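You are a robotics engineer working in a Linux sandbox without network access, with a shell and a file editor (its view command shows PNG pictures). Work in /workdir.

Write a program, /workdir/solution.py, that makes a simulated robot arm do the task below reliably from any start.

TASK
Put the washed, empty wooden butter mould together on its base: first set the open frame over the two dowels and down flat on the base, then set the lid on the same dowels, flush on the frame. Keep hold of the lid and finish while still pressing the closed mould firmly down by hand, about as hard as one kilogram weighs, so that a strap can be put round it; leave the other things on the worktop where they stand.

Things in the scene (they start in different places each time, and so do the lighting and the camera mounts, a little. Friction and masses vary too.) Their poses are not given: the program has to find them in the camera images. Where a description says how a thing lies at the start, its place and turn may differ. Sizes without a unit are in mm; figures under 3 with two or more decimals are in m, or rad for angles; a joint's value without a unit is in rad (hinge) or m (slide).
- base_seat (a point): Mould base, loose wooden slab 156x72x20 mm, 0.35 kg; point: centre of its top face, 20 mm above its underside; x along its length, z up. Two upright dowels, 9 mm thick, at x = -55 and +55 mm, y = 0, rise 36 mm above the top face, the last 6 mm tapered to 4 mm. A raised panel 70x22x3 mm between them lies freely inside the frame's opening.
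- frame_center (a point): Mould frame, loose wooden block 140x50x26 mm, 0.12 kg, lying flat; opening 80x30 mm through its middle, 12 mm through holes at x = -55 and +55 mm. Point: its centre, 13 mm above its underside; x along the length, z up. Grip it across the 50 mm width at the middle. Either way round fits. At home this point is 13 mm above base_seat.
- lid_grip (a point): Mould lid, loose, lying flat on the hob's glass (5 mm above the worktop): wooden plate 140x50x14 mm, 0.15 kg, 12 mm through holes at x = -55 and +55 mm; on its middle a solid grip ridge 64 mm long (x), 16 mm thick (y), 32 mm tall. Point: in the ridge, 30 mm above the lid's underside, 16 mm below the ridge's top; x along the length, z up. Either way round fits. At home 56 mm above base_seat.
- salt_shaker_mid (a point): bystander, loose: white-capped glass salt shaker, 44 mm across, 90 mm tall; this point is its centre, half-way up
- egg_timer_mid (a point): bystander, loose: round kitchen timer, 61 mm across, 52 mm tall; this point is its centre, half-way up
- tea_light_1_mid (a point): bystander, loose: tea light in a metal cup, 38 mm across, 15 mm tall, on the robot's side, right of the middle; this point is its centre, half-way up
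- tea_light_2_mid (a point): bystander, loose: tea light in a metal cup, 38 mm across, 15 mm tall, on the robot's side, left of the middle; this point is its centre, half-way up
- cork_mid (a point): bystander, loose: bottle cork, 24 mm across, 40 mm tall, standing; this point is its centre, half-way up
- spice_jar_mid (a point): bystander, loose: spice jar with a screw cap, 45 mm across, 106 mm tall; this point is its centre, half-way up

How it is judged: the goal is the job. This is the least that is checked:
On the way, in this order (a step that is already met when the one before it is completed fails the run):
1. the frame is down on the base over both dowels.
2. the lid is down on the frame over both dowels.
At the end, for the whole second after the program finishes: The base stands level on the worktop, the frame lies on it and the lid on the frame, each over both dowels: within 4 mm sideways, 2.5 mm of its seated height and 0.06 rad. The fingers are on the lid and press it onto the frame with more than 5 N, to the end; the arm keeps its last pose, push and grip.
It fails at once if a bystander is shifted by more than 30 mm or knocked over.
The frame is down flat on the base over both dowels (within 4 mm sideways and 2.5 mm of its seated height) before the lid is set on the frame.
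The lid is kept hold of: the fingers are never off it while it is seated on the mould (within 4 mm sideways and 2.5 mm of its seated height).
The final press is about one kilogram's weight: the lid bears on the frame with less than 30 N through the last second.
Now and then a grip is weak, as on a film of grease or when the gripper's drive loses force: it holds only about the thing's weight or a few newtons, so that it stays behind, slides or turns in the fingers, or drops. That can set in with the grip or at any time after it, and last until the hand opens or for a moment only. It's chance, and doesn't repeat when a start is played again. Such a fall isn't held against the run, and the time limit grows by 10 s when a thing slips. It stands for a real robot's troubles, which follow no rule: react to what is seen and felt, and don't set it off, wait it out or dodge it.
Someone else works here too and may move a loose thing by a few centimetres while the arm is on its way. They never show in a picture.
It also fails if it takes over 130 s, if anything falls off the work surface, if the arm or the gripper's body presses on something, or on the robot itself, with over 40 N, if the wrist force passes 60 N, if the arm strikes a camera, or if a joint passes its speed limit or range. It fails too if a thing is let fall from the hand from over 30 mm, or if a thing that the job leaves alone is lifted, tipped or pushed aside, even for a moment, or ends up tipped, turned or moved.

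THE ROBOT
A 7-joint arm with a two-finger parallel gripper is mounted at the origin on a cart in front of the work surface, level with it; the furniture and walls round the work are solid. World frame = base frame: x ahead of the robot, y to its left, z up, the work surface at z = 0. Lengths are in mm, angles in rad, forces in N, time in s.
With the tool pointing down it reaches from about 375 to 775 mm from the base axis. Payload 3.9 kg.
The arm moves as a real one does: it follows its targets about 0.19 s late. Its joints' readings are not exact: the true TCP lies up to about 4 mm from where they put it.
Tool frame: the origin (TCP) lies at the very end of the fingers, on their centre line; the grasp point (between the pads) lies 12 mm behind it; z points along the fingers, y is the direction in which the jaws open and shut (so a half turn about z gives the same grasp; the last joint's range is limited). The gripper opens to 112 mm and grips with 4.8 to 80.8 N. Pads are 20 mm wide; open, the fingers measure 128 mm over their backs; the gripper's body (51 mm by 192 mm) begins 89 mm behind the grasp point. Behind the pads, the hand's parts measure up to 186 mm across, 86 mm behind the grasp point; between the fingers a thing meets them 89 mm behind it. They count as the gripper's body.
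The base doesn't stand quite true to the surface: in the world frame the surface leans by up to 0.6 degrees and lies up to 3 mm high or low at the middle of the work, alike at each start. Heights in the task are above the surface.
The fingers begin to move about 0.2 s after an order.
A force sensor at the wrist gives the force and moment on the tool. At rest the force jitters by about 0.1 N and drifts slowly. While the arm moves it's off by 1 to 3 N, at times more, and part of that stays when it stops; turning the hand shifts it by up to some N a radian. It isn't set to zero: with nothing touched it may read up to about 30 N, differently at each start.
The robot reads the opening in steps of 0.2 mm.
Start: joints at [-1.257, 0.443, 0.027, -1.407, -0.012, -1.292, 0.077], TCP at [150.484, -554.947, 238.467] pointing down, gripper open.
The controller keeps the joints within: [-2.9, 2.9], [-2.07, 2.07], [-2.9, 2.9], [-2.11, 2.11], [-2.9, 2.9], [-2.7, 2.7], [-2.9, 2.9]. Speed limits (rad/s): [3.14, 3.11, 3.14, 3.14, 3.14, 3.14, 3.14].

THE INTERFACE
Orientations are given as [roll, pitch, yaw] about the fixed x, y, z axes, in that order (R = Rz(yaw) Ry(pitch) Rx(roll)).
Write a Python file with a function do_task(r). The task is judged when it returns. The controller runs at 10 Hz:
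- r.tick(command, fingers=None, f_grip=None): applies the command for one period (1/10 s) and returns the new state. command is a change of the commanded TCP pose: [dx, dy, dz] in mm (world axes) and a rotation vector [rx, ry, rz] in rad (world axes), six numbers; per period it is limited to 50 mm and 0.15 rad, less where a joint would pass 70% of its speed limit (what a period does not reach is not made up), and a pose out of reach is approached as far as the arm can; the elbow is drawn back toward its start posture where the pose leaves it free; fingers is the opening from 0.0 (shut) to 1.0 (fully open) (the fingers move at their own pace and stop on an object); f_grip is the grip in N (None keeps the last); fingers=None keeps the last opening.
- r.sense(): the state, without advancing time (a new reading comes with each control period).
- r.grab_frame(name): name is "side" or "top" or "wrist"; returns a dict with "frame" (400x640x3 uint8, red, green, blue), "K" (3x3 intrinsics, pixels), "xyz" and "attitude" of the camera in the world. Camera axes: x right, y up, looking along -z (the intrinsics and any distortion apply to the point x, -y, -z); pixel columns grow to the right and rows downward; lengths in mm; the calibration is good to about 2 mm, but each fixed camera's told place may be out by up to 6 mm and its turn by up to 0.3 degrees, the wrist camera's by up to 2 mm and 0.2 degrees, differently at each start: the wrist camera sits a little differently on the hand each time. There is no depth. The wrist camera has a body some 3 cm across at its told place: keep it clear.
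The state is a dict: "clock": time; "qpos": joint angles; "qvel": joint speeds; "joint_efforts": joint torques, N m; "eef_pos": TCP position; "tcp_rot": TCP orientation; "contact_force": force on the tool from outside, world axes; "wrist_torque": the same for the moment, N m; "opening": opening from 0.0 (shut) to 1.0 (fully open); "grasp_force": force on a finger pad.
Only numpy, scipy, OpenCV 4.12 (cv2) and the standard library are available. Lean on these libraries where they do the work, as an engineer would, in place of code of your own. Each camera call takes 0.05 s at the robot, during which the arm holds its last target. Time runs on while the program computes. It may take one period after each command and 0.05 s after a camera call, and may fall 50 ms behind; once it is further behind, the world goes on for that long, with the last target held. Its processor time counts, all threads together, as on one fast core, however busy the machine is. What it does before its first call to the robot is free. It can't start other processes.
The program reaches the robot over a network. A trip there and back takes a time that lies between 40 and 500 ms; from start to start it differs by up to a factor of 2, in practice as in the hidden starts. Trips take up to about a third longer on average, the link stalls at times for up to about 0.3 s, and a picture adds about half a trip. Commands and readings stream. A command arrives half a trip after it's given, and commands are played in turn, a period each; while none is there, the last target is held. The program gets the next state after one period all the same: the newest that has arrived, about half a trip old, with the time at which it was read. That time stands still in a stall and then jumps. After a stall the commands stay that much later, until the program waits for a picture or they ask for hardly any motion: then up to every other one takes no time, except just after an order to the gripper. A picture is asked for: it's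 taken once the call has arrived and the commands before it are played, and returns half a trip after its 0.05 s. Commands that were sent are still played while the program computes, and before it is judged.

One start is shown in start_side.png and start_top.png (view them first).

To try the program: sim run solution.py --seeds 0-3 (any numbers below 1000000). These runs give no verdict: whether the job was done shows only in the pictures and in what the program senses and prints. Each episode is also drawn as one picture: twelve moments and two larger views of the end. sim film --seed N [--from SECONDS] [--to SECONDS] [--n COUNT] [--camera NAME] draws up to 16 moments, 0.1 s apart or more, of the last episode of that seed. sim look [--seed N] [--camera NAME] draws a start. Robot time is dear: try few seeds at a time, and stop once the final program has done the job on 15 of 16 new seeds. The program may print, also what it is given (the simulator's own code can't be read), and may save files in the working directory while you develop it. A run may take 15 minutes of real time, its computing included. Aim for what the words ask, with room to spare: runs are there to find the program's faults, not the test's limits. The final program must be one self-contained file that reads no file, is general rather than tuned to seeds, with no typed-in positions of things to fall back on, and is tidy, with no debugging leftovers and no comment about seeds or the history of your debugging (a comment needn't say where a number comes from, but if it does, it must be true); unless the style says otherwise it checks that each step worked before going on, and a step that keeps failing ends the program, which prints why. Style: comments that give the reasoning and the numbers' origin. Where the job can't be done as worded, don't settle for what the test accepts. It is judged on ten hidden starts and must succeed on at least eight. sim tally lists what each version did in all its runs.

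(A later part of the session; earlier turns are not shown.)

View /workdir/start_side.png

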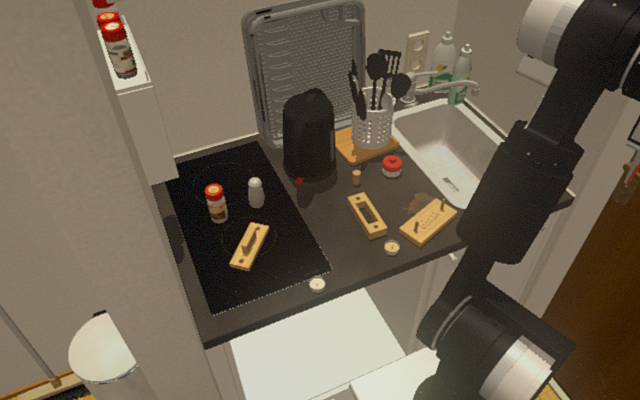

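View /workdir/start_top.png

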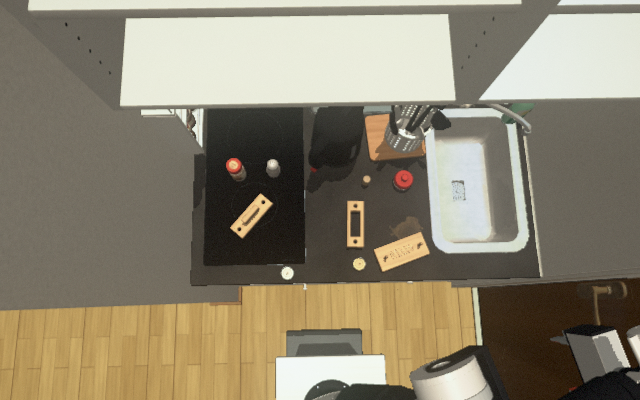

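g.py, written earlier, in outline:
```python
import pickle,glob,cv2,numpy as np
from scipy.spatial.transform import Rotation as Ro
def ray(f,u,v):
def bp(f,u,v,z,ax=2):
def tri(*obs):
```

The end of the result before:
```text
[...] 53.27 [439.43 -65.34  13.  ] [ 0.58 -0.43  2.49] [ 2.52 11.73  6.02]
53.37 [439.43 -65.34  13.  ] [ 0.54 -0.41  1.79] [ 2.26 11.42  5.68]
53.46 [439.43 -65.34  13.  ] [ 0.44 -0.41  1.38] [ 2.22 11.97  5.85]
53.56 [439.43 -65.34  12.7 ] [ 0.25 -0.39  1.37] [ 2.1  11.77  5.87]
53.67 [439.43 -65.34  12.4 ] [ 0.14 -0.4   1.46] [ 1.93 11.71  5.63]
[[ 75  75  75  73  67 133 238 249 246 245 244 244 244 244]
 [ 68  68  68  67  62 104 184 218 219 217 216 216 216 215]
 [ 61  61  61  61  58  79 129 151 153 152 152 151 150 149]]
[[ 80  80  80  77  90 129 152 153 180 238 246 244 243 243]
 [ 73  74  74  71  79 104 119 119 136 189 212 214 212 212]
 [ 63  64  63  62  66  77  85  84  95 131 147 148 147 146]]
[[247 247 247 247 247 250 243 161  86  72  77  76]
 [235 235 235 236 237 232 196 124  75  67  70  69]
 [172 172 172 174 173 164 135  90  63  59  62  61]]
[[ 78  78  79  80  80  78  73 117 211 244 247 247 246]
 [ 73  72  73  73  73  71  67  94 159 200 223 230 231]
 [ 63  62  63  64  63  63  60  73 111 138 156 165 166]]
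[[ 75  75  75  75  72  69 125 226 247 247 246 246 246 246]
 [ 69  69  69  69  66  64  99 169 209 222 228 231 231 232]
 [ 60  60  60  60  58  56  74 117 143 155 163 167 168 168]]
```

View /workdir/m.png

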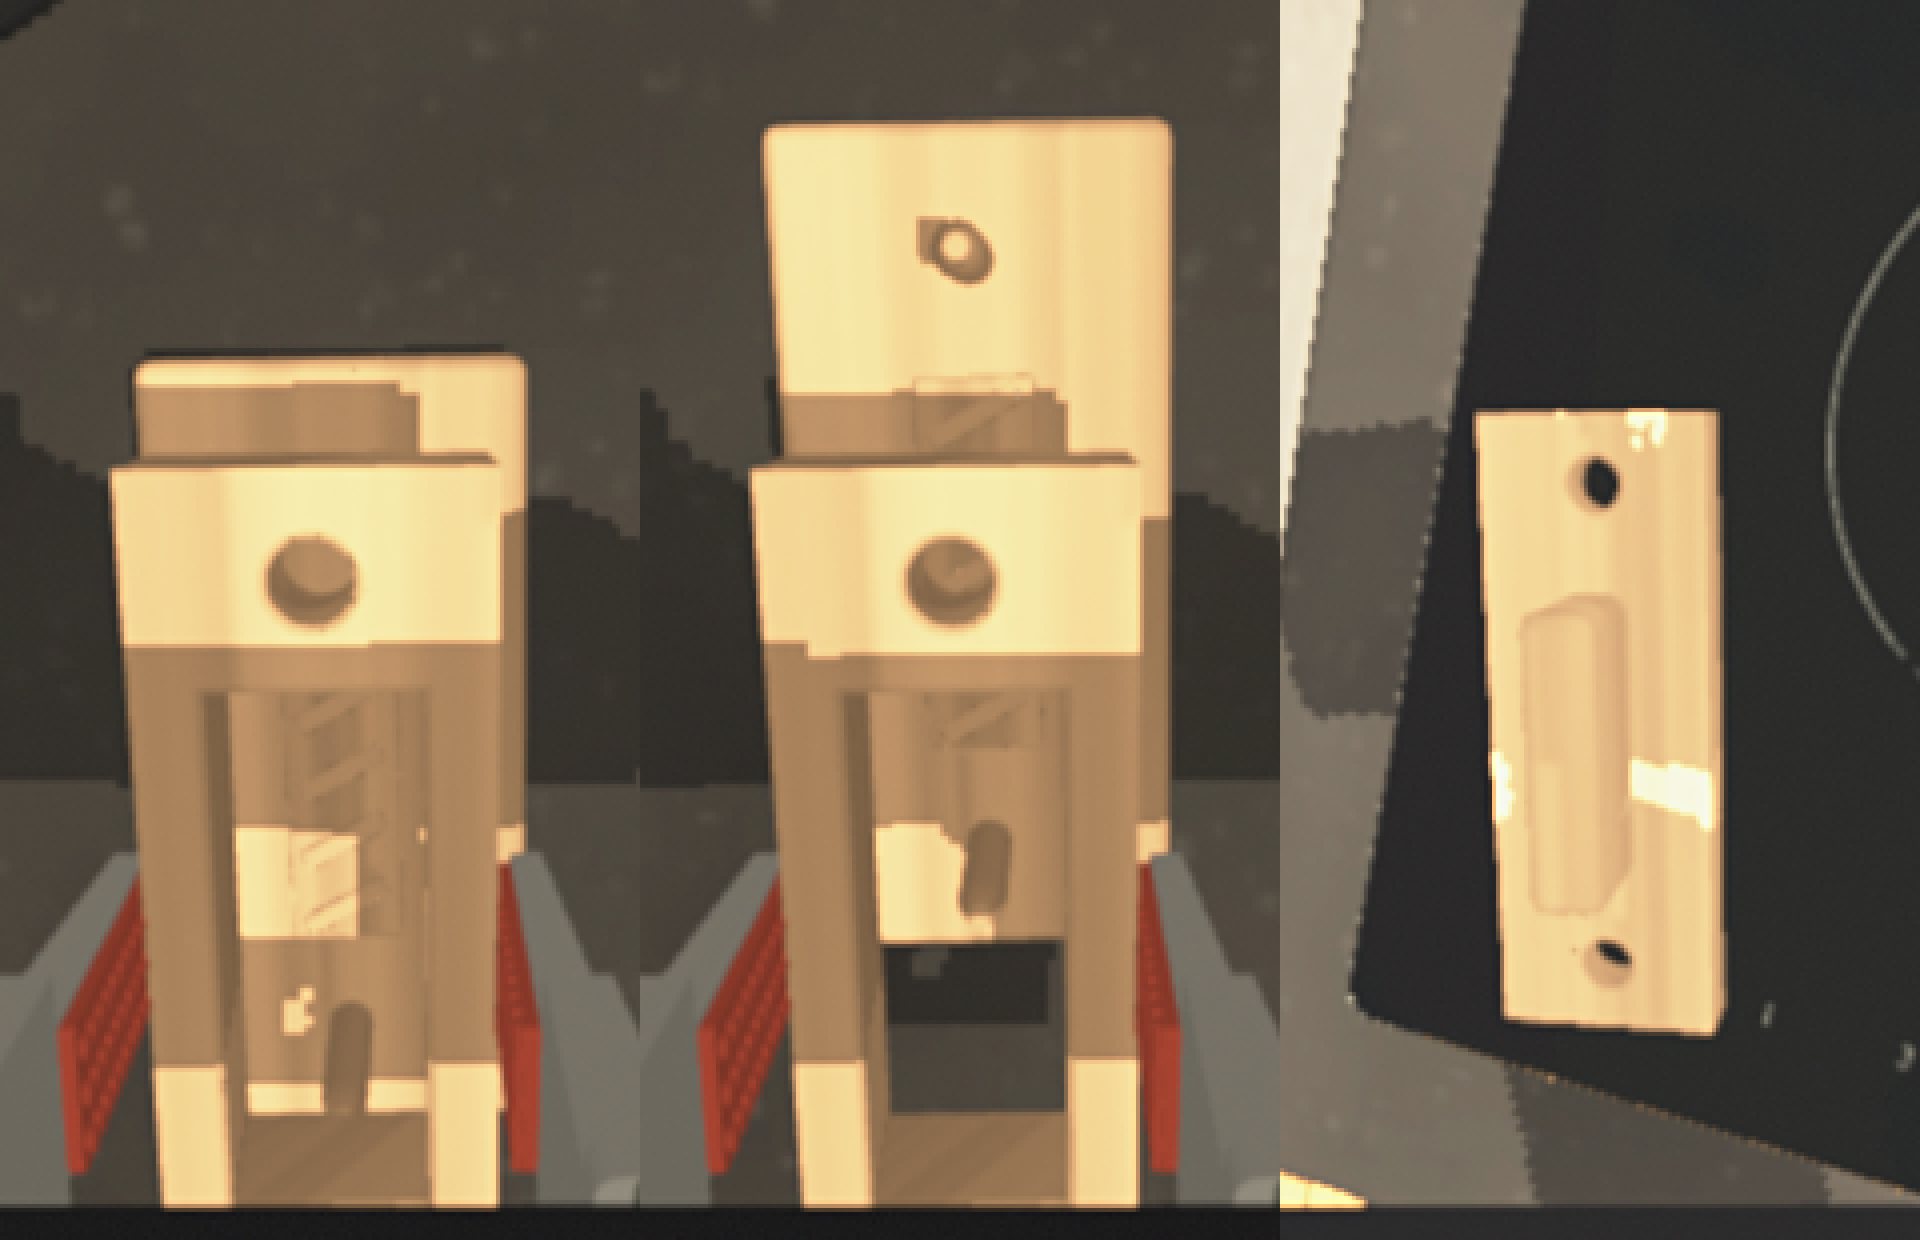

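```bash
cd /workdir; cat > solution.py <<'E'
"""Assemble the butter mould: frame over the dowels, lid on top, then press.

The top camera finds the parts roughly; the wrist camera then measures each by
fitting its known edges. The held part and the base are measured in the same
picture, so the errors of the camera mount and of the joints cancel, which is
what makes the 1.5 mm play between hole and dowel reachable.

Lengths in mm, angles in rad, forces in N. Poses are 4x4 matrices; a part's
origin is the centre of its underside, x along its length, z up.
"""
from itertools import product

import cv2
import numpy as np
from scipy.optimize import least_squares
from scipy.spatial.transform import Rotation

cv2.setNumThreads(1)

# --- The mould, from the task ---
BASE_HEIGHT, FRAME_HEIGHT, PLATE_HEIGHT, RIDGE_HEIGHT = 20.0, 26.0, 14.0, 32.0
DOWEL_X, DOWEL_TOP, HOLE_RADIUS = 55.0, BASE_HEIGHT + 36.0, 6.0
HOB_HEIGHT = 5.0
PRESS = 9.8 + 1.5           # one kilogram by hand, plus the lid's own 0.15 kg

# --- The fixed kitchen, triangulated from camera pictures ---
WORKTOP = ((370.0, 740.0), (-330.0, 412.0))   # front edge to kettle, sink to wall
WALL_Y = WORKTOP[1][1]
TURNING_ROOM = (570.0, 240.0)   # below this x and y the hand can spin clear of kettle and wall
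MIDDLE = np.array([520.0, -150.0])            # middle of the counter between hob and sink
SURVEY_Z = 220.0            # the wrist's top, 400 above the TCP, stays under the cabinet (645)

# --- The arm ---
TICK = 0.1
STROKE = 112.0
DELAY_TICKS = 7             # command to reading took about 0.6 s in trials
STIFFNESS = 15.0            # N/mm downwards, measured against the worktop
WRIST_UP, WRIST_OUT = 310.0, 120.0   # wrist housing: this far above and left of the TCP (pictures)
CAMERA_OUT = 83.0           # wrist camera along tool x, from its told pose
YAW_RANGE = 2.6             # about the arm's heading; joint 7 allows 2.9
TRAVEL_Z = 135.0            # clears the tallest bystander: the 106 mm jar on the 5 mm hob
DOWN = Rotation.from_euler("x", np.pi)

CELL = 2.0                  # grid of the coarse search: finer than a top-camera pixel (3 mm)
ANGLES = np.radians(np.arange(0, 180, 3))
TEMPLATE_CELLS = 48         # half size: covers the base's diagonal and its dark surround


class Retry(Exception):
    """A step did not work; it may be tried again."""


class GiveUp(Exception):
    """The job cannot go on."""


# ---------------------------------------------------------------- geometry

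def pose(xyz=(0, 0, 0), rotation=None):
    matrix = np.eye(4)
    matrix[:3, 3] = xyz
    if rotation is not None:
        matrix[:3, :3] = rotation.as_matrix()
    return matrix


def level(xyz, yaw):
    return pose(xyz, Rotation.from_euler("z", yaw))


def raised(matrix, dz):
    return pose((0, 0, dz)) @ matrix


def at_height(matrix, z):
    return raised(matrix, z - matrix[2, 3])


def transform(matrix, points):
    return points @ matrix[:3, :3].T + matrix[:3, 3]


def yaw_of(matrix):
    return np.arctan2(matrix[1, 0], matrix[0, 0])


def wrap(angle):
    return (angle + np.pi) % (2 * np.pi) - np.pi


def facing(part_pose, yaw):
    """Of a part's two equivalent poses, the one whose x axis is nearer to yaw."""
    flip = abs(wrap(yaw_of(part_pose) - yaw)) > np.pi / 2
    return part_pose @ level((0, 0, 0), np.pi * flip)


def hole_shift(a, b):
    """How far the two holes lie apart between two poses of a part (2x3)."""
    holes = np.array([[DOWEL_X, 0, 0], [-DOWEL_X, 0, 0]])
    return transform(a, holes) - transform(b, holes)


def box(xs, ys, zs):
    return np.array(list(product(xs, ys, zs)), float)


# ---------------------------------------------------------------- part models

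def rectangle_rim(half_x, half_y):
    """Points every 2 mm along a rectangle, short of its corners, with outward normals."""
    rows = []
    for sign in (-1, 1):
        rows += [(x, sign * half_y, 0, sign) for x in np.arange(4 - half_x, half_x - 3, 2)]
        rows += [(sign * half_x, y, sign, 0) for y in np.arange(4 - half_y, half_y - 3, 2)]
    return np.array(rows, float)


class Part:
    """A slab with through openings: edge samples to fit and templates to search with."""

    def __init__(self, name, half_size, height, holes=False, opening=None, ridge=None):
        self.name, self.height = name, height
        self.holes, self.opening, self.ridge = holes, opening, ridge
        half_x, half_y = half_size
        self.slab = box((-half_x, half_x), (-half_y, half_y), (0, height))

        rims = [rectangle_rim(half_x, half_y)]
        if opening:
            rims.append(rectangle_rim(*opening) * (1, 1, -1, -1))
        if holes:
            turn = np.linspace(0, 2 * np.pi, 24, endpoint=False)
            radial = np.c_[np.cos(turn), np.sin(turn)]
            rims += [np.c_[HOLE_RADIUS * radial + (x, 0), -radial] for x in (-DOWEL_X, DOWEL_X)]
        rim = np.vstack(rims)
        count = len(rim)
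        # Each rim sample exists twice: on the top face, then on the underside.
        self.points = np.c_[np.tile(rim[:, :2], (2, 1)), np.repeat([height, 0.0], count)]
        self.normals = np.c_[np.tile(rim[:, 2:], (2, 1)), np.zeros(2 * count)]
        self.upper = np.arange(2 * count) < count
        self.inner = np.tile(np.arange(count) >= len(rims[0]), 2)
        self.templates = [self._template(half_x, half_y, angle) for angle in ANGLES]

    def is_open(self, x, y):
        """Is there a way through the slab at (x, y)?"""
        result = self.holes & (np.hypot(abs(x) - DOWEL_X, y) < HOLE_RADIUS)
        if self.opening:
            result |= (abs(x) < self.opening[0]) & (abs(y) < self.opening[1])
        return result

    def _template(self, half_x, half_y, angle):
        """Positive on the top face, negative round it and in its openings; a match scores 1."""
        axis = CELL * np.arange(-TEMPLATE_CELLS, TEMPLATE_CELLS + 1)
        u, v = np.meshgrid(axis, axis)
        x, y = u * np.cos(angle) + v * np.sin(angle), v * np.cos(angle) - u * np.sin(angle)
        outside = np.maximum(abs(x) - half_x, abs(y) - half_y)
        dark = ((outside > 0) & (outside < 8)) | self.is_open(x, y)
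        wood = (outside <= 0) & ~dark
        return (0.5 * (wood / wood.sum() - dark / dark.sum())).astype(np.float32)


# The base's upper edges are rounded in the pictures, so its outline shows below its top face.
BASE = Part("base", (78, 36), BASE_HEIGHT - 1.5)
FRAME = Part("frame", (70, 25), FRAME_HEIGHT, holes=True, opening=(40, 15))
LID = Part("lid", (70, 25), PLATE_HEIGHT, holes=True,
           ridge=box((-32, 32), (-8, 8), (PLATE_HEIGHT, PLATE_HEIGHT + RIDGE_HEIGHT)))

# How far a fit may move from its first guess: x, y, z, roll, pitch, yaw, in the part's axes.
LYING = (10, 10, 5, 0.005, 0.005, 0.2)      # surface height and lean are known roughly
KNOWN_HEIGHT = (10, 10, 0.2, 0.001, 0.001, 0.2)
GRIPPED = (5, 2, 8, 0.002, 0.1, 0.004)      # the flat pads leave x, z and pitch free to slip


# ---------------------------------------------------------------- vision

class View:
    """One picture with its camera model; `hand` is the TCP pose if it is the wrist's."""

    def __init__(self, shot, hand=None, opening=None):
        rgb = shot["frame"].astype(np.float32)
        # Yellow wood is high in this channel, lit or shaded; the counter and hob are low.
        self.wood = rgb[..., 0] - 0.6 * rgb[..., 2]
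        self.bright = rgb[..., 0] + rgb[..., 1] - 0.8 * rgb[..., 2]
        self.K = shot["K"]
        self.eye = np.asarray(shot["xyz"], float)
        self.axes = (Rotation.from_euler("xyz", shot["attitude"]) * DOWN).as_matrix()
        self.hand = hand
        self.hidden = np.zeros(self.wood.shape, bool)
        if hand is not None:
            self.hidden[318:] = True        # the gripper's body fills the rows from 322 on
            for side in (-1, 1):
                for width, zs in ((8, (-55, 0)), (40, (-100, -55))):   # finger, then its carriage
                    ys = side * opening / 2, side * (opening / 2 + width)
                    self.hidden |= self.cover(hand, box((-12, 12), ys, zs), margin=4)

    def project(self, points):
        camera = (points - self.eye) @ self.axes
        return camera[..., :2] / camera[..., 2:] * self.K[0, 0] + self.K[:2, 2]

    def cover(self, matrix, corners, margin=3):
        """Mask of the pixels that a convex solid covers, grown by margin pixels."""
        hull = cv2.convexHull(np.rint(self.project(transform(matrix, corners))).astype(np.int32))
        mask = np.zeros(self.wood.shape, np.uint8)
        cv2.fillConvexPoly(mask, hull, 1)
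        cv2.polylines(mask, [hull], True, 1, 2 * margin)
        return mask.astype(bool)

    @staticmethod
    def sample(image, pixels, outside=0.0):
        return cv2.remap(image.astype(np.float32, copy=False), pixels.astype(np.float32), None,
                         cv2.INTER_LINEAR, borderValue=outside)

    def search(self, part, z, near=None, radius=0.0, hidden=False):
        """Best level pose of a part with its underside at z, and its score (1 is perfect)."""
        limits = WORKTOP if near is None else [(c - radius, c + radius) for c in near[:2]]
        pad = CELL * TEMPLATE_CELLS
        x, y = np.meshgrid(*(np.arange(low - pad, high + pad, CELL) for low, high in limits))
        pixels = self.project(np.dstack([x, y, np.full_like(x, z + part.height)]))
        # In the pictures the counter reads under 50 and shaded wood over 85; unseen counts as 0.
        evidence = np.clip((self.wood - 68) / 22, -1, 1) * ~(self.hidden | hidden)
        plan = self.sample(evidence, pixels)
        plan[x < WORKTOP[0][0]] = 0         # the floor is wooden too
        peaks = [cv2.minMaxLoc(cv2.matchTemplate(plan, t, cv2.TM_CCORR)) for t in part.templates]
        best = int(np.argmax([peak[1] for peak in peaks]))
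        _, score, _, (column, row) = peaks[best]
        return level((x[0, column] + pad, y[row, 0] + pad, z), ANGLES[best]), score

    def _visible_edges(self, part, matrix, hidden, backdrop):
        """Edge samples in sight: points, pixels, pixel normals, outline flag, uncertainty."""
        points, upper = part.points, part.upper
        eye = transform(np.linalg.inv(matrix), self.eye)
        pixels = self.project(transform(matrix, points))
        along = self.project(transform(matrix, points + np.cross(part.normals, (0, 0, 1)))) - pixels
        normals = along[:, ::-1] * (1, -1) / np.linalg.norm(along, axis=1, keepdims=True)

        wall_seen = np.sum((eye - points) * part.normals, axis=1) > 0
        # Where the line of sight crosses the slab's other face tells if it passes through.
        other_z = part.height - points[:, 2:]
        crossing = eye + (points - eye) * (other_z - eye[2]) / (points[:, 2:] - eye[2])
        through = ~part.inner | part.is_open(crossing[:, 0], crossing[:, 1])
        # A thin wall blurs its two edges into one, which is then known only to half its width.
        wall = abs(np.sum((np.roll(pixels, len(pixels) // 2, axis=0) - pixels) * normals, axis=1))
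        thin = wall_seen & (wall < 4)
        sigma = np.hypot(0.4, np.where(thin, wall / 2, 0))

        hidden = self.hidden | hidden
        if part.ridge is not None:
            hidden = hidden | self.cover(matrix, part.ridge)
        seen = upper & ~thin | ~upper & wall_seen & through
        seen &= self.sample(hidden, pixels[None], outside=1.0)[0] == 0
        outline = through & (upper != wall_seen)
        if backdrop is not None:
            outline &= self.sample(backdrop, pixels[None])[0] == 0
        sigma = np.where(outline, sigma, 2 * sigma)     # wood against wood is the fainter edge
        return points[seen], pixels[seen], normals[seen], outline[seen], sigma[seen]

    def _find_edges(self, pixels, normals, outline, reach):
        """Offset of the strongest edge along each normal, and whether there is one."""
        steps = np.arange(-reach - 1, reach + 1.01, 0.25)
        profile = self.sample(self.bright, pixels[:, None] + steps[:, None] * normals[:, None])
        fall = profile[:, :-4] - profile[:, 4:]         # over one pixel
        fall = np.where(outline[:, None], fall, abs(fall))
        fall = cv2.GaussianBlur(fall, (7, 1), 1.5)
        is_peak = (fall[:, 1:-1] >= fall[:, :-2]) & (fall[:, 1:-1] > fall[:, 2:])
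        strength, steps = fall[:, 1:-1] * is_peak, steps[3:-3]
        best = np.argmax(strength * np.exp(-0.5 * (steps / reach) ** 2), axis=1)
        found = strength[np.arange(len(best)), best] > np.where(outline, 20, 6)
        return steps[best] - 0.25 * outline, found      # bright wood blooms a quarter pixel

    def fit(self, part, guess, freedom, hidden=False, backdrop=None):
        """Refine a pose on the part's edges. Returns it and the share of edges confirmed.

        `backdrop` masks other wood behind the part, against which it has no dark outline.
        """
        def moved(change):
            return guess @ pose(change[:3], Rotation.from_rotvec(change[3:]))

        change, support = np.zeros(6), 0.0
        for reach in (6, 4, 2.5, 1.5):
            points, pixels, normals, outline, sigma = self._visible_edges(
                part, moved(change), hidden, backdrop)
            if len(points) < 25:
                return guess, 0.0
            offset, found = self._find_edges(pixels, normals, outline, reach)

            def misfit(trial):
                shift = self.project(transform(moved(trial), points)) - pixels
                return np.sum(shift * normals, axis=1) - offset

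            def residuals(trial):
                return np.r_[(misfit(trial) / sigma)[found], trial / freedom]

            change = least_squares(residuals, change, x_scale=freedom, loss="cauchy",
                                   f_scale=reach, max_nfev=6).x
            support = np.average(found & (abs(misfit(change)) < 1.0), weights=1 / sigma)
        return moved(change), support


# ---------------------------------------------------------------- motion

class Arm:
    """Smooth moves of the TCP. The hand's turn is kept as an unwrapped yaw and a lean."""

    def __init__(self, robot):
        self.robot = robot
        self.state = robot.sense()
        self.target = self._coordinates(self.measured(), self.state["tcp_rot"][2])
        self.grip_width = None              # set while a part is carried

    def measured(self):
        return pose(self.state["eef_pos"], Rotation.from_euler("xyz", self.state["tcp_rot"]))

    @property
    def opening(self):
        return self.state["opening"] * STROKE

    @property
    def commanded(self):
        return pose(self.target[:3], self._rotation(self.target))

    @staticmethod
    def _rotation(coordinates):
        return (Rotation.from_rotvec([*coordinates[4:], 0])
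                * Rotation.from_euler("z", coordinates[3]) * DOWN)

    @staticmethod
    def _coordinates(matrix, near_yaw):
        """x, y, z, yaw (unwrapped towards near_yaw), lean about x, lean about y."""
        lean = Rotation.align_vectors([matrix[:3, 2]], [[0, 0, -1]])[0]
        yaw = yaw_of(lean.inv().as_matrix() @ matrix[:3, :3])
        return np.r_[matrix[:3, 3], near_yaw + wrap(yaw - near_yaw), lean.as_rotvec()[:2]]

    def _goal(self, matrix):
        """Joint 7 is centred when the yaw equals the arm's heading, so unwrap about that."""
        return self._coordinates(matrix, np.arctan2(matrix[1, 3], matrix[0, 3]))

    def _tick(self, target, **gripper):
        turn = (self._rotation(target) * self._rotation(self.target).inv()).as_rotvec()
        self.state = self.robot.tick([*(target[:3] - self.target[:3]), *turn], **gripper)
        self.target = target
        if self.grip_width and self.opening < self.grip_width - 4:
            self.grip_width = None
            raise Retry("the part fell out of the fingers")

    def wait(self, ticks):
        for _ in range(ticks):
            self._tick(self.target)

    def _glide(self, goal, speed=350.0):
        """Cosine ramp; peaks of 1.3 rad/s stay under the controller's 0.15 rad a period."""
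        start, way = self.target, goal - self.target
        length = np.linalg.norm(way[:3])
        time = np.pi / 2 * max(length / speed, np.linalg.norm(way[3:]) / 1.3)
        time = max(time, np.pi * np.sqrt(length / 2 / 800))     # at most 800 mm/s^2
        ticks = int(np.ceil(time / TICK - 1e-3))
        for k in range(1, ticks + 1):
            self._tick(start + way * (1 - np.cos(np.pi * k / ticks)) / 2)

    def move(self, matrix, speed=350.0):
        self._glide(self._goal(matrix), speed)

    def travel(self, matrix, z):
        """Up to z, across, and down; large turns are made away from kettle and wall."""
        goal = self._goal(matrix)
        stops = [self.target.copy(), goal.copy()]
        if abs(goal[3] - self.target[3]) > 0.3:
            inward = [np.r_[np.minimum(s[:2], TURNING_ROOM), z, s[3], 0, 0] for s in stops]
            stops[1:1] = inward
        for stop in stops:
            stop[2] = z
            self._glide(stop)
        self._glide(goal)

    def fingers(self, width, force=None):
        self._tick(self.target, fingers=width / STROKE, f_grip=force)

    def await_fingers(self):
        self.wait(DELAY_TICKS)
        for _ in range(15):
            before, clock = self.opening, self.state["clock"]
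            self.wait(1)
            if self.state["clock"] > clock and abs(self.opening - before) < 0.3:
                break

    def look(self):
        """A wrist picture at rest. It is taken after the queued commands, 0.19 s behind them."""
        self.wait(4)
        shot = self.robot.grab_frame("wrist")
        self.wait(1)
        return View(shot, self.measured(), self.opening)

    def force(self, ticks=3):
        """Mean upward force reading over the next periods."""
        readings = []
        for _ in range(ticks):
            self.wait(1)
            readings.append(self.state["contact_force"][2])
        return float(np.mean(readings))

    def nudge(self, dz):
        self._tick(self.target + (0, 0, dz, 0, 0, 0))

    def feel_down(self, z, speed, zero, limit):
        """Go down towards z at a steady speed; True if stopped by a force over limit.

        With the delay and the stiffness above, each mm/s overshoots by about 9 N.
        """
        while self.target[2] > z + 1e-6:
            self.nudge(-min(speed * TICK, self.target[2] - z))
            if self.state["contact_force"][2] - zero > limit:
                return True
        return False

    def press(self, zero, wanted, tolerance, lowest):
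        """Step, wait out the delay, measure, until the force holds twice running."""
        good = 0
        for _ in range(25):
            self.wait(3 if good else DELAY_TICKS)
            error = wanted - (self.force() - zero)
            print('   press', round(self.state["clock"],2), round(self.target[2],2), round(wanted-error,2))
            good = good + 1 if abs(error) < tolerance else 0
            if good == 2:
                return
            if not good:
                self.nudge(-0.8 * error / STIFFNESS)
            if self.target[2] < lowest:
                break
        raise Retry("the pressing force does not settle")


# ---------------------------------------------------------------- the job

def hand_over(part_pose):
    """Hand pose at a part's origin, jaws across it, leaning off the wall if it is near.

    Both the wrist housing and the gripper's 192 x 51 body, 101 above the TCP, need room.
    """
    y, along = part_pose[1, 3], part_pose[:3, 0]
    body = 96 * abs(along[0]) + 26 * abs(along[1])
    lean = np.clip(max((y + WRIST_OUT + 12 - WALL_Y) / WRIST_UP, (y + body + 3 - WALL_Y) / 101),
                   0, 0.3)
    fingers = np.array([0, np.sin(lean), -np.cos(lean)])
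    jaws = np.cross(fingers, along)
    jaws /= np.linalg.norm(jaws)
    hand = pose(part_pose[:3, 3])
    hand[:3, :3] = np.c_[np.cross(jaws, fingers), jaws, fingers]
    return hand


class Job:
    def __init__(self, robot):
        self.robot = robot
        self.arm = Arm(robot)
        self.park = self.arm.commanded      # out of the top camera's way
        self.where = {}                     # last known pose of each part
        self.in_hand = None                 # pose of the held part in the tool frame

    def log(self, text):
        print(f"{self.arm.state['clock']:6.1f} s  {text}")

    # --- finding things ---

    def survey(self, parts):
        """Rough poses from the top camera; each part found is masked for the next."""
        view = View(self.robot.grab_frame("top"))
        taken = False
        for part in parts:
            found, score = view.search(part, HOB_HEIGHT if part is LID else 0.0, hidden=taken)
            print('   top', part.name, found[:3,3].round(1), round(yaw_of(found),2), round(score,2))
            if score < 0.5:
                raise GiveUp(f"the {part.name} is not to be seen")
            self.where[part] = found
            taken = taken | view.cover(found, part.slab, margin=1)

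    def locate(self, view, part, radius, hidden=False):
        """Search round the last known pose, then fit. Updates that pose; False if not seen."""
        last = self.where[part]
        for other, lies in self.where.items():
            if other is not part and other is not BASE:
                continue
        rough, score = view.search(part, last[2, 3], last[:3, 3], radius, hidden)
        found, support = view.fit(part, facing(rough, yaw_of(last)), LYING, hidden)
        print('   locate', part.name, found[:3,3].round(2), round(yaw_of(found),4), round(score,2), round(support,2))
        if support < 0.6:
            return False
        self.where[part] = level(found[:3, 3], yaw_of(found))
        return True

    def choose_end(self, part):
        """Either way round fits: take the one that suits joint 7 and the wrist camera."""
        def cost(option):
            yaw, (x, y) = yaw_of(option), option[:2, 3]
            heading = np.arctan2(y, x)
            twist = wrap(yaw - heading)
            camera_x, camera_y = option[:2, 3] + CAMERA_OUT * option[:2, 0]
            # Soft costs, 1 for a radian of turning: camera near kettle or wall, or over the floor.
            return (100 * (abs(twist) > YAW_RANGE) + abs(heading + twist - self.arm.target[3])
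                    + max(camera_x - 660, camera_y - 340, 0) / 10 + max(400 - camera_x, 0) / 20)

        lies = self.where[part]
        self.where[part] = min((lies, facing(lies, yaw_of(lies) + np.pi)), key=cost)

    def check_grip(self, view, part, backdrop=None):
        """Measure the held part again; returns how far it has moved in the fingers."""
        before = self.in_hand
        found, support = view.fit(part, view.hand @ before, GRIPPED, backdrop=backdrop)
        now = np.linalg.inv(view.hand) @ found
        print('   grip', part.name, now[:3,3].round(2), Rotation.from_matrix(np.diag([1,-1,-1])@now[:3,:3]).as_rotvec().round(4), round(support,2))
        if support < 0.45:
            return np.inf
        self.in_hand = now
        return np.linalg.norm(hole_shift(now, before), axis=1).max()

    # --- picking up ---

    def line_up(self, part, clearance):
        """Bring the open fingers over the part until a close look finds it unmoved."""
        arm = self.arm
        self.choose_end(part)
        arm.travel(at_height(hand_over(self.where[part]), TRAVEL_Z), TRAVEL_Z)
        if not self.locate(arm.look(), part, 90):
            self.find_again(part)
        for _ in range(4):
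            before = self.where[part]
            hover = raised(hand_over(before), clearance)
            far = np.linalg.norm(hover[:2, 3] - arm.target[:2]) > 15
            turned = abs(wrap(yaw_of(hover) - arm.target[3])) > 0.2
            if far or turned:
                arm.travel(hover, TRAVEL_Z)
            else:
                arm.move(hover)
            if not self.locate(arm.look(), part, 70):
                raise Retry(f"lost sight of the {part.name}")
            if abs(hole_shift(self.where[part], before)[:, :2]).max() < 5:
                return
            self.log(f"the {part.name} has been moved")
            self.choose_end(part)
        raise Retry(f"the {part.name} does not stay in its place")

    def find_again(self, part):
        arm = self.arm
        arm.move(at_height(arm.commanded, SURVEY_Z))
        if not self.locate(arm.look(), part, 200):
            arm.travel(self.park, SURVEY_Z)
            self.survey([BASE, part])
            raise Retry(f"the {part.name} was not where expected")
        self.choose_end(part)

    def pick(self, part):
        arm = self.arm
        width, top, force = (50.0, FRAME_HEIGHT, 15.0) if part is FRAME else (16.0, 46.0, 25.0)
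        gap = width + 16
        arm.fingers(gap)
        self.line_up(part, top + 12)
        lies = self.where[part]
        hand = hand_over(lies)
        if part is FRAME:
            arm.move(raised(hand, 7), speed=80)
        else:
            zero = arm.force()
            # Centre the leaning jaws on the ridge's middle; the lowest finger corner lands first.
            hand[:2, 3] += RIDGE_HEIGHT / 2 * hand[:2, 2]
            plate = raised(hand, PLATE_HEIGHT + (gap / 2 + 8) * abs(hand[2, 1]) + 10 * abs(hand[2, 0]))
            arm.move(raised(plate, 4), speed=80)
            if not arm.feel_down(plate[2, 3] - 5, 2.0, zero, 2.0):
                raise Retry("the fingertips did not find the lid's plate")
            print('   plate', plate[2,3].round(2), arm.state['eef_pos'][2].round(2), arm.target[2].round(2))
            arm.nudge(arm.state["eef_pos"][2] - arm.target[2] - self.sag())
            arm.wait(3)
        arm.fingers(0, 5.0)
        arm.await_fingers()
        self.grasped_at = arm.commanded
        if abs(arm.opening - width) > 6:
            raise Retry(f"the fingers closed to {arm.opening:.1f} mm on the {part.name}")
        held = np.linalg.inv(arm.measured()) @ lies
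        pitch = np.arctan2(-held[2, 0], held[0, 0])
        self.in_hand = pose((held[0, 3], 0, held[2, 3]), Rotation.from_euler("y", pitch) * DOWN)
        arm.grip_width = width
        arm.fingers(0, force)
        arm.move(raised(arm.commanded, 15), speed=60)
        if self.check_grip(arm.look(), part) > 6:
            raise Retry(f"the {part.name} did not come up with the hand")

    def sag(self):
        return 0.6

    def let_go(self, part):
        """After a failed step: lay the part back if it is still held, open, and rise."""
        arm = self.arm
        width = 50.0 if part is FRAME else 16.0
        if arm.grip_width:
            try:
                over = raised(self.grasped_at, 25)
                if np.linalg.norm(over[:2, 3] - arm.target[:2]) > 5:
                    arm.travel(over, self.carry_z(part))
                arm.fingers(0, 5.0)
                arm.move(raised(self.grasped_at, 3), speed=30)
            except Retry as problem:
                self.log(problem)
        arm.grip_width = None
        arm.fingers(width + 16)
        arm.await_fingers()
        arm.move(at_height(arm.commanded, TRAVEL_Z))

    def carry_z(self, part):
        return 80.0 if part is FRAME else TRAVEL_Z + PLATE_HEIGHT

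    # --- setting on the dowels ---

    def hand_for(self, height, aside=0.0):
        """Hand pose that holds the part `height` above the base's underside, over the dowels."""
        return self.where[BASE] @ pose((0, aside, height)) @ np.linalg.inv(self.in_hand)

    def covered(self, view, part):
        hidden = view.cover(view.hand @ self.in_hand, part.slab)
        if part is LID:
            hidden |= view.cover(view.hand @ self.in_hand, LID.ridge)
        return hidden

    def aim(self, part):
        """Carry the part to just over the dowel tips and centre its holes on them."""
        arm = self.arm
        self.choose_end(BASE)
        for attempt in range(3):
            base = self.where[BASE]
            aside = 80 * np.sign(base[:2, 1] @ (MIDDLE - base[:2, 3]) or 1)
            beside = self.hand_for(DOWEL_TOP + 12, aside)
            arm.travel(beside, beside[2, 3] if attempt else self.carry_z(part))
            view = arm.look()
            if self.check_grip(view, part, view.cover(base, BASE.slab)) > 3:
                raise Retry(f"the {part.name} slipped in the fingers")
            if not self.locate(view, BASE, 80, self.covered(view, part)):
                continue
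            base = self.where[BASE]
            arm.move(self.hand_for(DOWEL_TOP + 12))
            arm.move(self.hand_for(DOWEL_TOP + 7))
            view = arm.look()
            found, support = view.fit(BASE, base, KNOWN_HEIGHT, self.covered(view, part))
            print('   base', found[:3,3].round(2), round(yaw_of(found),4), round(support,2))
            slip = self.check_grip(view, part, view.cover(base, BASE.slab))
            if slip > 3:
                raise Retry(f"the {part.name} slipped in the fingers")
            if support > 0.6 and abs(hole_shift(found, base)).max() < 3:
                self.where[BASE] = level(found[:3, 3], yaw_of(found))
                return view
            self.log("the base has been moved")
        raise Retry("the base could not be measured")

    def lower(self, part, seat, view):
        """Feel the part down the dowels. Returns the force reading of the free hand."""
        arm = self.arm
        zero = arm.force()
        drift = pose(arm.target[:3] - arm.state["eef_pos"])
        print('   drift', drift[:3,3].round(2), (arm.target[:3]-view.hand[:3,3]).round(2))
        arm.move(drift @ self.hand_for(DOWEL_TOP + 4))
        seat_z = (drift @ self.hand_for(seat))[2, 3]
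        tips_z = seat_z + DOWEL_TOP - seat
        blocked = (arm.feel_down(tips_z - 5, 5.0 if part is FRAME else 3.0, zero, 6.0)
                   or arm.feel_down(seat_z + 2.5, 15.0 if part is FRAME else 3.0, zero, 6.0))
        touched = blocked or arm.feel_down(seat_z - 4, 1.5, zero, 3.0)
        high = arm.state["eef_pos"][2] + drift[2, 3] - seat_z
        print('   contact', blocked, touched, round(high,2), round(arm.state['clock'],2))
        if high > 3.5:
            arm.move(drift @ self.hand_for(DOWEL_TOP + 12), speed=60)
            raise Retry(f"the {part.name} caught {high:.0f} mm above its seat")
        return zero, seat_z

    def seated(self, view, part, seat, hidden=False):
        """Is the part seen lying over both dowels at its seated height?"""
        base = self.where[BASE]
        home = raised(base, seat)
        found_base, base_support = view.fit(BASE, base, KNOWN_HEIGHT, view.cover(home, part.slab))
        home = raised(found_base, seat)
        found, support = view.fit(part, home, (2, 2, 3, 0.005, 0.02, 0.02),
                                  backdrop=view.cover(found_base, BASE.slab))
        off = hole_shift(found, home)
        print('   seated', off.round(2).tolist(), round(support,2), round(base_support,2), hole_shift(found_base,base).round(2).tolist())
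        return support > 0.35 and base_support > 0.5 and abs(off).max() < 3.5

    def set_frame(self):
        arm = self.arm
        self.pick(FRAME)
        view = self.aim(FRAME)
        self.lower(FRAME, BASE_HEIGHT, view)
        arm.nudge(0.8)
        arm.grip_width = None
        arm.fingers(66)
        arm.await_fingers()
        arm.move(raised(arm.commanded, 50))
        self.where[FRAME] = raised(self.where[BASE], BASE_HEIGHT)
        if not self.seated(arm.look(), FRAME, BASE_HEIGHT):
            raise Retry("the frame is not down on the base")

    def set_lid(self):
        arm = self.arm
        self.pick(LID)
        view = self.aim(LID)
        zero, seat_z = self.lower(LID, BASE_HEIGHT + FRAME_HEIGHT, view)
        arm.press(zero, PRESS, 1.5, seat_z - 8)
        self.seated(arm.look(), LID, BASE_HEIGHT + FRAME_HEIGHT)
        arm.press(zero, PRESS, 1.5, seat_z - 8)

    def run(self):
        self.survey([BASE, FRAME, LID])
        for part, step in ((FRAME, self.set_frame), (LID, self.set_lid)):
            for _ in range(4):
                try:
                    step()
                    self.log(f"the {part.name} is in place")
                    break
                except Retry as problem:
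                    self.log(problem)
                    self.let_go(part)
            else:
                raise GiveUp(f"the {part.name} could not be put in place in four tries")


def do_task(r):
    try:
        Job(r).run()
    except GiveUp as reason:
        print(f"Stopped: {reason}")
E
cat > hook.py <<'E'

# ---- development recorder
import pickle, hashlib
_task=do_task
def do_task(r):
    class R:
        def __init__(s): s.id=None; s.n=0; s.log=[]; s.st=None
        def sense(s):
            s.st=r.sense()
            if s.id is None:
                s.id=hashlib.md5(s.st['contact_force'].tobytes()).hexdigest()[:4]; print('ID',s.id)
            return s.st
        def tick(s,c,**k):
            s.st=r.tick(c,**k); s.log.append((c,k,s.st))
            if len(s.log)%20==0: s.dump()
            return s.st
        def dump(s): pickle.dump(s.log,open(f'/workdir/data/log_{s.id}.pkl','wb'))
        def grab_frame(s,n):
            f=r.grab_frame(n); g=dict(f); g['s']=r.sense(); pickle.dump(g,open(f'/workdir/data/v_{s.id}_{s.n:02d}.pkl','wb')); s.n+=1; return f
    x=R()
    try: _task(x)
    finally: x.dump()
E
cat > t1.py <<'E'
import solution as S,pickle,glob,cv2,numpy as np,time,os
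from solution import *
from g import L
np.set_printoptions(precision=2,suppress=True,linewidth=200)
top=L('top')
for fn in sorted(glob.glob('pics/look*'),key=os.path.getmtime):
    if fn.endswith('_9.png'): continue
    f=dict(top);f['frame']=cv2.imread(fn)[...,::-1];v=View(f);tk=False;o=[];t=time.process_time()
    for p in(BASE,FRAME,LID):
        m,s=v.search(p,0,hidden=tk);tk=tk|v.cover(m,p.slab,1);o.append(f'{m[0,3]:4.0f} {m[1,3]:4.0f} {yaw_of(m):.2f} [{s:.2f}]')
    print(fn,o,round(time.process_time()-t,2))
def V(n):
    f=L(n);s=f['s'];return View(f,pose(s['eef_pos'],Rotation.from_euler('xyz',s['tcp_rot'])),s['opening']*112)
for n,p,c in[('kettle',BASE,(590,-124)),('frame130',BASE,(590,-124)),('frame60',BASE,(590,-124)),('kettle',FRAME,(440,-65)),('frame130',FRAME,(440,-65)),('frame60',FRAME,(440,-65)),('frame8',FRAME,(440,-65)),('grip',FRAME,(440,-65)),('lid130',LID,(515,324)),('wall',LID,(515,324))]:
    v=V(n);t=time.process_time();m,s=v.search(p,5*(p is LID),np.array(c),60);t1=time.process_time();m2,su=v.fit(p,m,LYING)
    print(n,p.name,m[:3,3],round(s,2),m2[:3,3],round(yaw_of(m2),4),m2[2,:2]*57,round(su,2),round(t1-t,3),round(time.process_time()-t1,3))
E
python3 t1.py
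```

```text
pics/look_1.png [' 636  244 1.47 [0.71]', ' 478 -200 2.36 [0.70]', ' 586  -92 0.68 [0.45]'] 0.98
pics/look_2.png [' 594 -120 1.52 [0.82]', ' 450 -162 0.58 [0.71]', ' 510  212 0.84 [0.78]'] 0.67
pics/look_3.png [' 610 -122 2.15 [0.78]', ' 478 -274 0.63 [0.62]', ' 580  234 0.42 [0.77]'] 0.65
pics/look_4.png [' 572  140 2.51 [0.67]', ' 488 -120 1.05 [0.71]', ' 554 -226 0.37 [0.42]'] 0.69
pics/look_5.png [' 448 -152 0.94 [0.81]', ' 560  -42 2.67 [0.78]', ' 598  202 0.05 [0.81]'] 0.74
pics/look_6.png [' 430 -190 1.83 [0.77]', ' 652 -130 1.41 [0.71]', ' 620  172 0.58 [0.81]'] 0.54
pics/look_7.png [' 500  -42 0.63 [0.70]', ' 584 -148 0.89 [0.70]', ' 630  164 2.72 [0.66]'] 0.57
pics/look_8.png [' 498 -244 0.16 [0.70]', ' 508  -54 1.68 [0.73]', ' 558  174 1.20 [0.78]'] 0.78
pics/look_11.png [' 592 -124 0.00 [0.85]', ' 438  -64 1.73 [0.75]', ' 516  326 0.26 [0.77]'] 0.77
pics/look_12.png [' 490  158 2.04 [0.67]', ' 436  -62 0.16 [0.71]', ' 440 -186 2.78 [0.48]'] 0.71
pics/look_13.png [' 538 -252 0.10 [0.81]', ' 558 -110 0.63 [0.77]', ' 478  234 1.52 [0.79]'] 0.55
pics/look_14.png [' 604  -54 2.88 [0.74]', ' 458 -224 2.15 [0.71]', ' 660  204 0.58 [0.72]'] 0.8
pics/look_15.png [' 512  -20 0.00 [0.81]', ' 576 -214 0.21 [0.67]', ' 616  204 0.31 [0.75]'] 0.79
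pics/look_16.png [' 650  190 1.10 [0.67]', ' 552 -120 0.26 [0.71]', ' 430 -258 0.58 [0.42]'] 0.49
pics/look_17.png [' 580 -106 1.78 [0.82]', ' 432 -132 1.83 [0.78]', ' 582  210 2.67 [0.76]'] 0.57
pics/look_18.png [' 448 -152 1.78 [0.71]', ' 594 -220 1.57 [0.67]', ' 526  154 2.36 [0.67]'] 0.54
pics/look_19.png [' 594  -78 1.68 [0.85]', ' 482 -188 1.31 [0.72]', ' 536  256 2.20 [0.79]'] 0.59
pics/look_20.png [' 480  -58 0.31 [0.86]', ' 576 -148 0.84 [0.74]', ' 606  176 1.47 [0.77]'] 0.58
pics/look_21.png [' 516 -126 2.98 [0.83]', ' 444 -228 2.51 [0.72]', ' 564  170 0.73 [0.72]'] 0.57
pics/look_22.png [' 464 -210 1.68 [0.80]', ' 538  -42 0.42 [0.78]', ' 560  192 2.83 [0.78]'] 0.56
pics/look_23.png [' 584  -70 0.10 [0.82]', ' 428 -216 1.47 [0.71]', ' 560  222 2.98 [0.80]'] 0.58
pics/look_24.png [' 462 -190 1.83 [0.86]', ' 614  -32 0.37 [0.75]', ' 544  162 2.09 [0.79]'] 0.54
pics/look_25.png [' 482  -90 0.84 [0.72]', ' 578 -168 1.20 [0.65]', ' 612  266 0.84 [0.74]'] 0.53
pics/look_26.png [' 444 -174 1.26 [0.77]', ' 584  -90 1.26 [0.71]', ' 544  148 0.21 [0.77]'] 0.55
pics/look_27.png [' 552 -224 0.52 [0.74]', ' 494  -80 1.31 [0.75]', ' 510  144 2.57 [0.77]'] 0.75
pics/look_28.png [' 458  -72 2.20 [0.87]', ' 632 -134 0.73 [0.74]', ' 534  210 1.99 [0.77]'] 0.54
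pics/look_29.png [' 532 -246 0.00 [0.77]', ' 518 -106 2.51 [0.77]', ' 634  274 0.79 [0.75]'] 0.53
pics/look_30.png [' 562  -96 2.36 [0.84]', ' 446 -230 2.20 [0.67]', ' 610  156 2.93 [0.75]'] 0.54
pics/look_31.png [' 422 -218 1.52 [0.84]', ' 508 -106 2.36 [0.80]', ' 554  170 2.36 [0.77]'] 0.54
pics/look_32.png [' 486  -82 2.41 [0.84]', ' 624 -152 1.20 [0.76]', ' 584  232 0.52 [0.80]'] 0.53
pics/look_33.png [' 458 -280 0.21 [0.74]', ' 576  -30 2.72 [0.79]', ' 610  178 2.09 [0.76]'] 0.55
pics/look_34.png [' 406 -120 0.84 [0.68]', ' 482 -214 1.05 [0.72]', ' 556  186 1.52 [0.76]'] 0.61
pics/look_35.png [' 508  256 1.47 [0.67]', ' 646  -62 1.15 [0.69]', ' 640 -222 0.31 [0.43]'] 0.54
pics/look_36.png [' 514  -12 0.00 [0.85]', ' 520 -160 1.62 [0.71]', ' 530  266 0.99 [0.73]'] 0.55
pics/look_37.png [' 476 -226 2.88 [0.69]', ' 532 -128 2.83 [0.74]', ' 560  116 2.41 [0.76]'] 0.52
pics/look_38.png [' 598 -122 2.78 [0.82]', ' 440 -198 2.72 [0.72]', ' 540  188 1.47 [0.75]'] 0.53
pics/look_39.png [' 428 -226 1.57 [0.67]', ' 578 -182 0.94 [0.65]', ' 508  172 1.88 [0.72]'] 0.57
pics/look_40.png [' 504  -60 0.42 [0.79]', ' 636 -162 2.93 [0.71]', ' 604  128 0.63 [0.77]'] 0.52
kettle base [ 594. -120.    0.] 0.96 [ 593.78 -121.82   -4.46] -0.0016 [-1.47 -1.16] 1.0 0.474 0.063
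frame130 base [ 596. -120.    0.] 0.91 [ 599.4  -120.59   -4.09] 0.0051 [0.96 0.03] 0.98 0.446 0.047
frame60 base [ 592. -120.    0.] 0.8 [ 593.39 -120.68   -3.4 ] 0.0059 [0.16 0.02] 0.82 0.448 0.047
kettle frame [452. -61.   0.] 0.49 [457.88 -60.85  -0.32] 1.7365 [ 0.05 -7.83] 0.26 0.523 0.083
frame130 frame [444. -65.   0.] 0.82 [443.72 -63.53  -1.68] 1.7365 [-0.31 -0.57] 0.96 0.6 0.074
frame60 frame [444. -65.   0.] 0.78 [443.72 -63.72  -1.41] 1.7361 [-0.24 -0.67] 0.97 0.608 0.048
frame8 frame [444. -65.   0.] 0.56 [443.64 -63.67  -1.88] 1.7362 [-0.02 -0.57] 1.0 0.533 0.05
grip frame [442. -67.   0.] 0.47 [441.55 -63.93  -1.78] 1.7293 [-0.16 -0.53] 0.99 0.491 0.049
lid130 lid [513. 328.   5.] 0.79 [513.29 328.44   5.17] 0.26 [0.81 0.27] 0.99 0.521 0.063
wall lid [511. 324.   5.] 0.9 [511.5  324.84   4.72] 0.2619 [0.31 0.05] 1.0 0.533 0.054
```

```bash
cd /workdir; python3 - <<'E'
s=open('solution.py').read()
a=s.index("    def search(");b=s.index("    def _visible_edges")
s=s[:a]+'''    def search(self, part, z, area, hidden=False):
        """Best level pose of a part within area, underside at z, and its score (1 is perfect)."""
        pad = CELL * TEMPLATE_CELLS
        x, y = np.meshgrid(*(np.arange(low - pad, high + pad, CELL) for low, high in area))
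        pixels = self.project(np.dstack([x, y, np.full_like(x, z + part.height)]))
        plan = self.sample(self.wood, pixels)
        seen = self.sample(self.hidden | hidden, pixels, outside=1.0) == 0
        seen &= x > WORKTOP_FRONT           # the floor is wooden too
        if not seen.any():
            return level((x.mean(), y.mean(), z), 0.0), 0.0
        # Most of the plan is bare surface; even shaded wood reads well above it. Unseen counts 0.
        threshold = max(np.percentile(plan[seen], 40) + 35, 60)
        evidence = (np.clip((plan - threshold) / 22, -1, 1) * seen).astype(np.float32)

        def match(k):
            scores = cv2.matchTemplate(evidence, part.templates[k % len(ANGLES)], cv2.TM_CCORR)
            _, score, _, place = cv2.minMaxLoc(scores)
            return score, k, place

        best = max(map(match, range(0, len(ANGLES), 3)))
        score, k, (column, row) = max(best, match(best[1] - 1), match(best[1] + 1))
        return level((x[0, column] + pad, y[row, 0] + pad, z), ANGLES[k % len(ANGLES)]), score

'''+s[b:]
s=s.replace('''WORKTOP = ((370.0, 740.0), (-330.0, 412.0))   # front edge to kettle, sink to wall
WALL_Y = WORKTOP[1][1]
''','''WORKTOP_FRONT, KETTLE_X = 370.0, 730.0
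SINK_Y, HOB_Y, WALL_Y = -330.0, 70.0, 412.0
COUNTER = ((WORKTOP_FRONT, KETTLE_X), (SINK_Y, HOB_Y))
WORKTOP = ((WORKTOP_FRONT, KETTLE_X), (SINK_Y, WALL_Y))
''')
s=s.replace('''                return np.r_[(misfit(trial) / sigma)[found], trial / freedom]

            change = least_squares(residuals, change, x_scale=freedom, loss="cauchy",
                                   f_scale=reach, max_nfev=6).x''','''                # Stray edges (shadows, grain) saturate. Neighbouring samples err alike: half weight.
                soft = 0.6 * reach
                return np.r_[(soft * np.arctan(misfit(trial) / soft) / sigma)[found] / 2,
                             trial / freedom]

            change = least_squares(residuals, change, x_scale=freedom, max_nfev=6).x''')
s=s.replace("view.search(part, HOB_HEIGHT if part is LID else 0.0, hidden=taken)","view.search(part, *((HOB_HEIGHT, WORKTOP) if part is LID else (0.0, COUNTER)), taken)")
s=s.replace('''        for other, lies in self.where.items():
            if other is not part and other is not BASE:
                continue
        rough, score = view.search(part, last[2, 3], last[:3, 3], radius, hidden)''','''        rough, score = view.search(part, last[2, 3], last[:2, 3:] + (-radius, radius), hidden)''')
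s=s.replace("LYING = (10, 10, 5, 0.005, 0.005, 0.2)","LYING = (10, 10, 5, 0.002, 0.004, 0.2)")
open('solution.py','w').write(s)
t=open('t1.py').read()
t=t.replace("v.search(p,0,hidden=tk)","v.search(p,0,WORKTOP if p is LID else COUNTER,tk)").replace("np.array(c),60","np.array(c)[:,None]+(-60,60)")
open('t1.py','w').write(t)
E
python3 t1.py
```

```text
pics/look_1.png [' 604  -96 0.68 [0.66]', ' 478 -198 2.36 [0.68]', ' 636  246 1.57 [0.63]'] 0.2
pics/look_2.png [' 594 -120 1.52 [0.80]', ' 450 -162 0.58 [0.70]', ' 510  212 0.84 [0.81]'] 0.15
pics/look_3.png [' 610 -122 2.15 [0.75]', ' 478 -272 0.63 [0.57]', ' 580  234 0.42 [0.77]'] 0.15
pics/look_4.png [' 548 -242 0.37 [0.64]', ' 488 -120 1.05 [0.74]', ' 574  140 2.41 [0.77]'] 0.2
pics/look_5.png [' 450 -152 0.94 [0.85]', ' 560  -42 2.67 [0.82]', ' 598  202 0.05 [0.87]'] 0.16
pics/look_6.png [' 430 -190 1.83 [0.80]', ' 654 -130 1.41 [0.75]', ' 620  172 0.58 [0.86]'] 0.15
pics/look_7.png [' 502  -40 0.68 [0.70]', ' 584 -148 0.89 [0.70]', ' 630  164 2.72 [0.68]'] 0.15
pics/look_8.png [' 498 -244 0.16 [0.73]', ' 510  -54 1.68 [0.76]', ' 558  174 1.20 [0.83]'] 0.15
pics/look_11.png [' 592 -124 0.00 [0.91]', ' 438  -64 1.73 [0.76]', ' 516  326 0.26 [0.78]'] 0.15
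pics/look_12.png [' 430 -194 2.78 [0.62]', ' 438  -62 0.16 [0.67]', ' 494  162 2.04 [0.72]'] 0.18
pics/look_13.png [' 538 -252 0.10 [0.80]', ' 558 -110 0.63 [0.77]', ' 478  234 1.52 [0.83]'] 0.16
pics/look_14.png [' 604  -54 2.88 [0.74]', ' 458 -222 2.15 [0.73]', ' 660  204 0.58 [0.73]'] 0.16
pics/look_15.png [' 512  -20 0.00 [0.81]', ' 578 -214 0.21 [0.66]', ' 618  206 0.31 [0.76]'] 0.16
pics/look_16.png [' 430 -274 0.63 [0.66]', ' 552 -120 0.26 [0.78]', ' 654  190 1.10 [0.76]'] 0.17
pics/look_17.png [' 580 -106 1.78 [0.84]', ' 432 -132 1.83 [0.80]', ' 582  210 2.67 [0.81]'] 0.16
pics/look_18.png [' 448 -152 1.78 [0.72]', ' 594 -218 1.57 [0.70]', ' 526  154 2.41 [0.68]'] 0.19
pics/look_19.png [' 594  -78 1.68 [0.85]', ' 482 -188 1.31 [0.70]', ' 536  256 2.20 [0.82]'] 0.19
pics/look_20.png [' 480  -58 0.31 [0.87]', ' 576 -148 0.84 [0.74]', ' 606  174 1.47 [0.79]'] 0.19
pics/look_21.png [' 516 -126 2.98 [0.83]', ' 444 -228 2.51 [0.69]', ' 564  170 0.73 [0.75]'] 0.2
pics/look_22.png [' 464 -210 1.68 [0.82]', ' 538  -42 0.42 [0.80]', ' 560  192 2.83 [0.81]'] 0.16
pics/look_23.png [' 584  -70 0.05 [0.84]', ' 428 -216 1.47 [0.74]', ' 560  222 2.98 [0.85]'] 0.17
pics/look_24.png [' 462 -190 1.83 [0.83]', ' 614  -32 0.37 [0.71]', ' 544  162 2.09 [0.80]'] 0.15
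pics/look_25.png [' 484  -88 0.84 [0.77]', ' 578 -168 1.20 [0.73]', ' 612  266 0.84 [0.80]'] 0.17
pics/look_26.png [' 444 -174 1.26 [0.79]', ' 584  -90 1.26 [0.74]', ' 544  148 0.21 [0.79]'] 0.17
pics/look_27.png [' 552 -224 0.52 [0.75]', ' 494  -78 1.31 [0.75]', ' 510  144 2.57 [0.79]'] 0.17
pics/look_28.png [' 458  -72 2.20 [0.88]', ' 632 -134 0.73 [0.74]', ' 532  210 1.94 [0.80]'] 0.17
pics/look_29.png [' 532 -246 0.00 [0.76]', ' 518 -106 2.51 [0.76]', ' 632  272 0.73 [0.76]'] 0.18
pics/look_30.png [' 562  -96 2.36 [0.83]', ' 444 -228 2.20 [0.66]', ' 610  156 2.93 [0.77]'] 0.15
pics/look_31.png [' 422 -218 1.52 [0.85]', ' 508 -106 2.36 [0.80]', ' 554  170 2.36 [0.78]'] 0.15
pics/look_32.png [' 486  -82 2.41 [0.86]', ' 624 -152 1.20 [0.76]', ' 584  232 0.52 [0.84]'] 0.15
pics/look_33.png [' 458 -280 0.21 [0.74]', ' 576  -30 2.72 [0.82]', ' 610  178 2.09 [0.80]'] 0.16
pics/look_34.png [' 406 -120 0.89 [0.66]', ' 482 -214 1.05 [0.69]', ' 556  186 1.52 [0.77]'] 0.15
pics/look_35.png [' 632 -240 0.31 [0.68]', ' 646  -62 1.15 [0.74]', ' 508  258 1.57 [0.80]'] 0.17
pics/look_36.png [' 514  -12 0.00 [0.92]', ' 520 -160 1.62 [0.75]', ' 530  266 0.99 [0.77]'] 0.16
pics/look_37.png [' 478 -226 2.88 [0.74]', ' 532 -128 2.83 [0.78]', ' 560  116 2.41 [0.80]'] 0.15
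pics/look_38.png [' 600 -122 2.78 [0.83]', ' 442 -198 2.72 [0.72]', ' 540  188 1.47 [0.78]'] 0.15
pics/look_39.png [' 428 -226 1.57 [0.70]', ' 578 -182 0.94 [0.69]', ' 508  172 1.88 [0.75]'] 0.15
pics/look_40.png [' 504  -60 0.42 [0.81]', ' 638 -162 2.93 [0.72]', ' 604  128 0.63 [0.81]'] 0.16
kettle base [ 594. -120.    0.] 0.96 [ 593.82 -121.52   -3.93] 0.0037 [-0.12 -0.02] 1.0 0.15 0.05
frame130 base [ 596. -120.    0.] 0.92 [ 599.12 -120.65   -3.31] 0.0059 [ 0.38 -0.01] 0.97 0.149 0.043
frame60 base [ 592. -120.    0.] 0.8 [ 593.32 -120.68   -3.45] 0.0062 [0.05 0.  ] 0.82 0.162 0.036
kettle frame [440. -63.   0.] 0.51 [440.62 -63.82  -0.69] 1.7375 [0.01 0.04] 0.98 0.165 0.048
frame130 frame [444. -65.   0.] 0.84 [443.49 -63.6   -1.6 ] 1.7368 [-0.13 -0.01] 0.97 0.174 0.036
frame60 frame [444. -65.   0.] 0.79 [443.53 -63.78  -1.3 ] 1.736 [-0.15 -0.11] 0.95 0.161 0.048
frame8 frame [444. -65.   0.] 0.57 [443.49 -63.74  -1.73] 1.7359 [-0.07 -0.12] 0.99 0.156 0.033
grip frame [442. -67.   0.] 0.47 [441.49 -63.95  -1.74] 1.728 [-0.12 -0.11] 0.99 0.176 0.054
lid130 lid [513. 328.   5.] 0.78 [513.18 328.62   4.57] 0.2644 [0.08 0.01] 0.97 0.188 0.058
wall lid [511. 324.   5.] 0.9 [511.51 324.82   4.78] 0.2622 [0.05 0.  ] 1.0 0.189 0.05
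```

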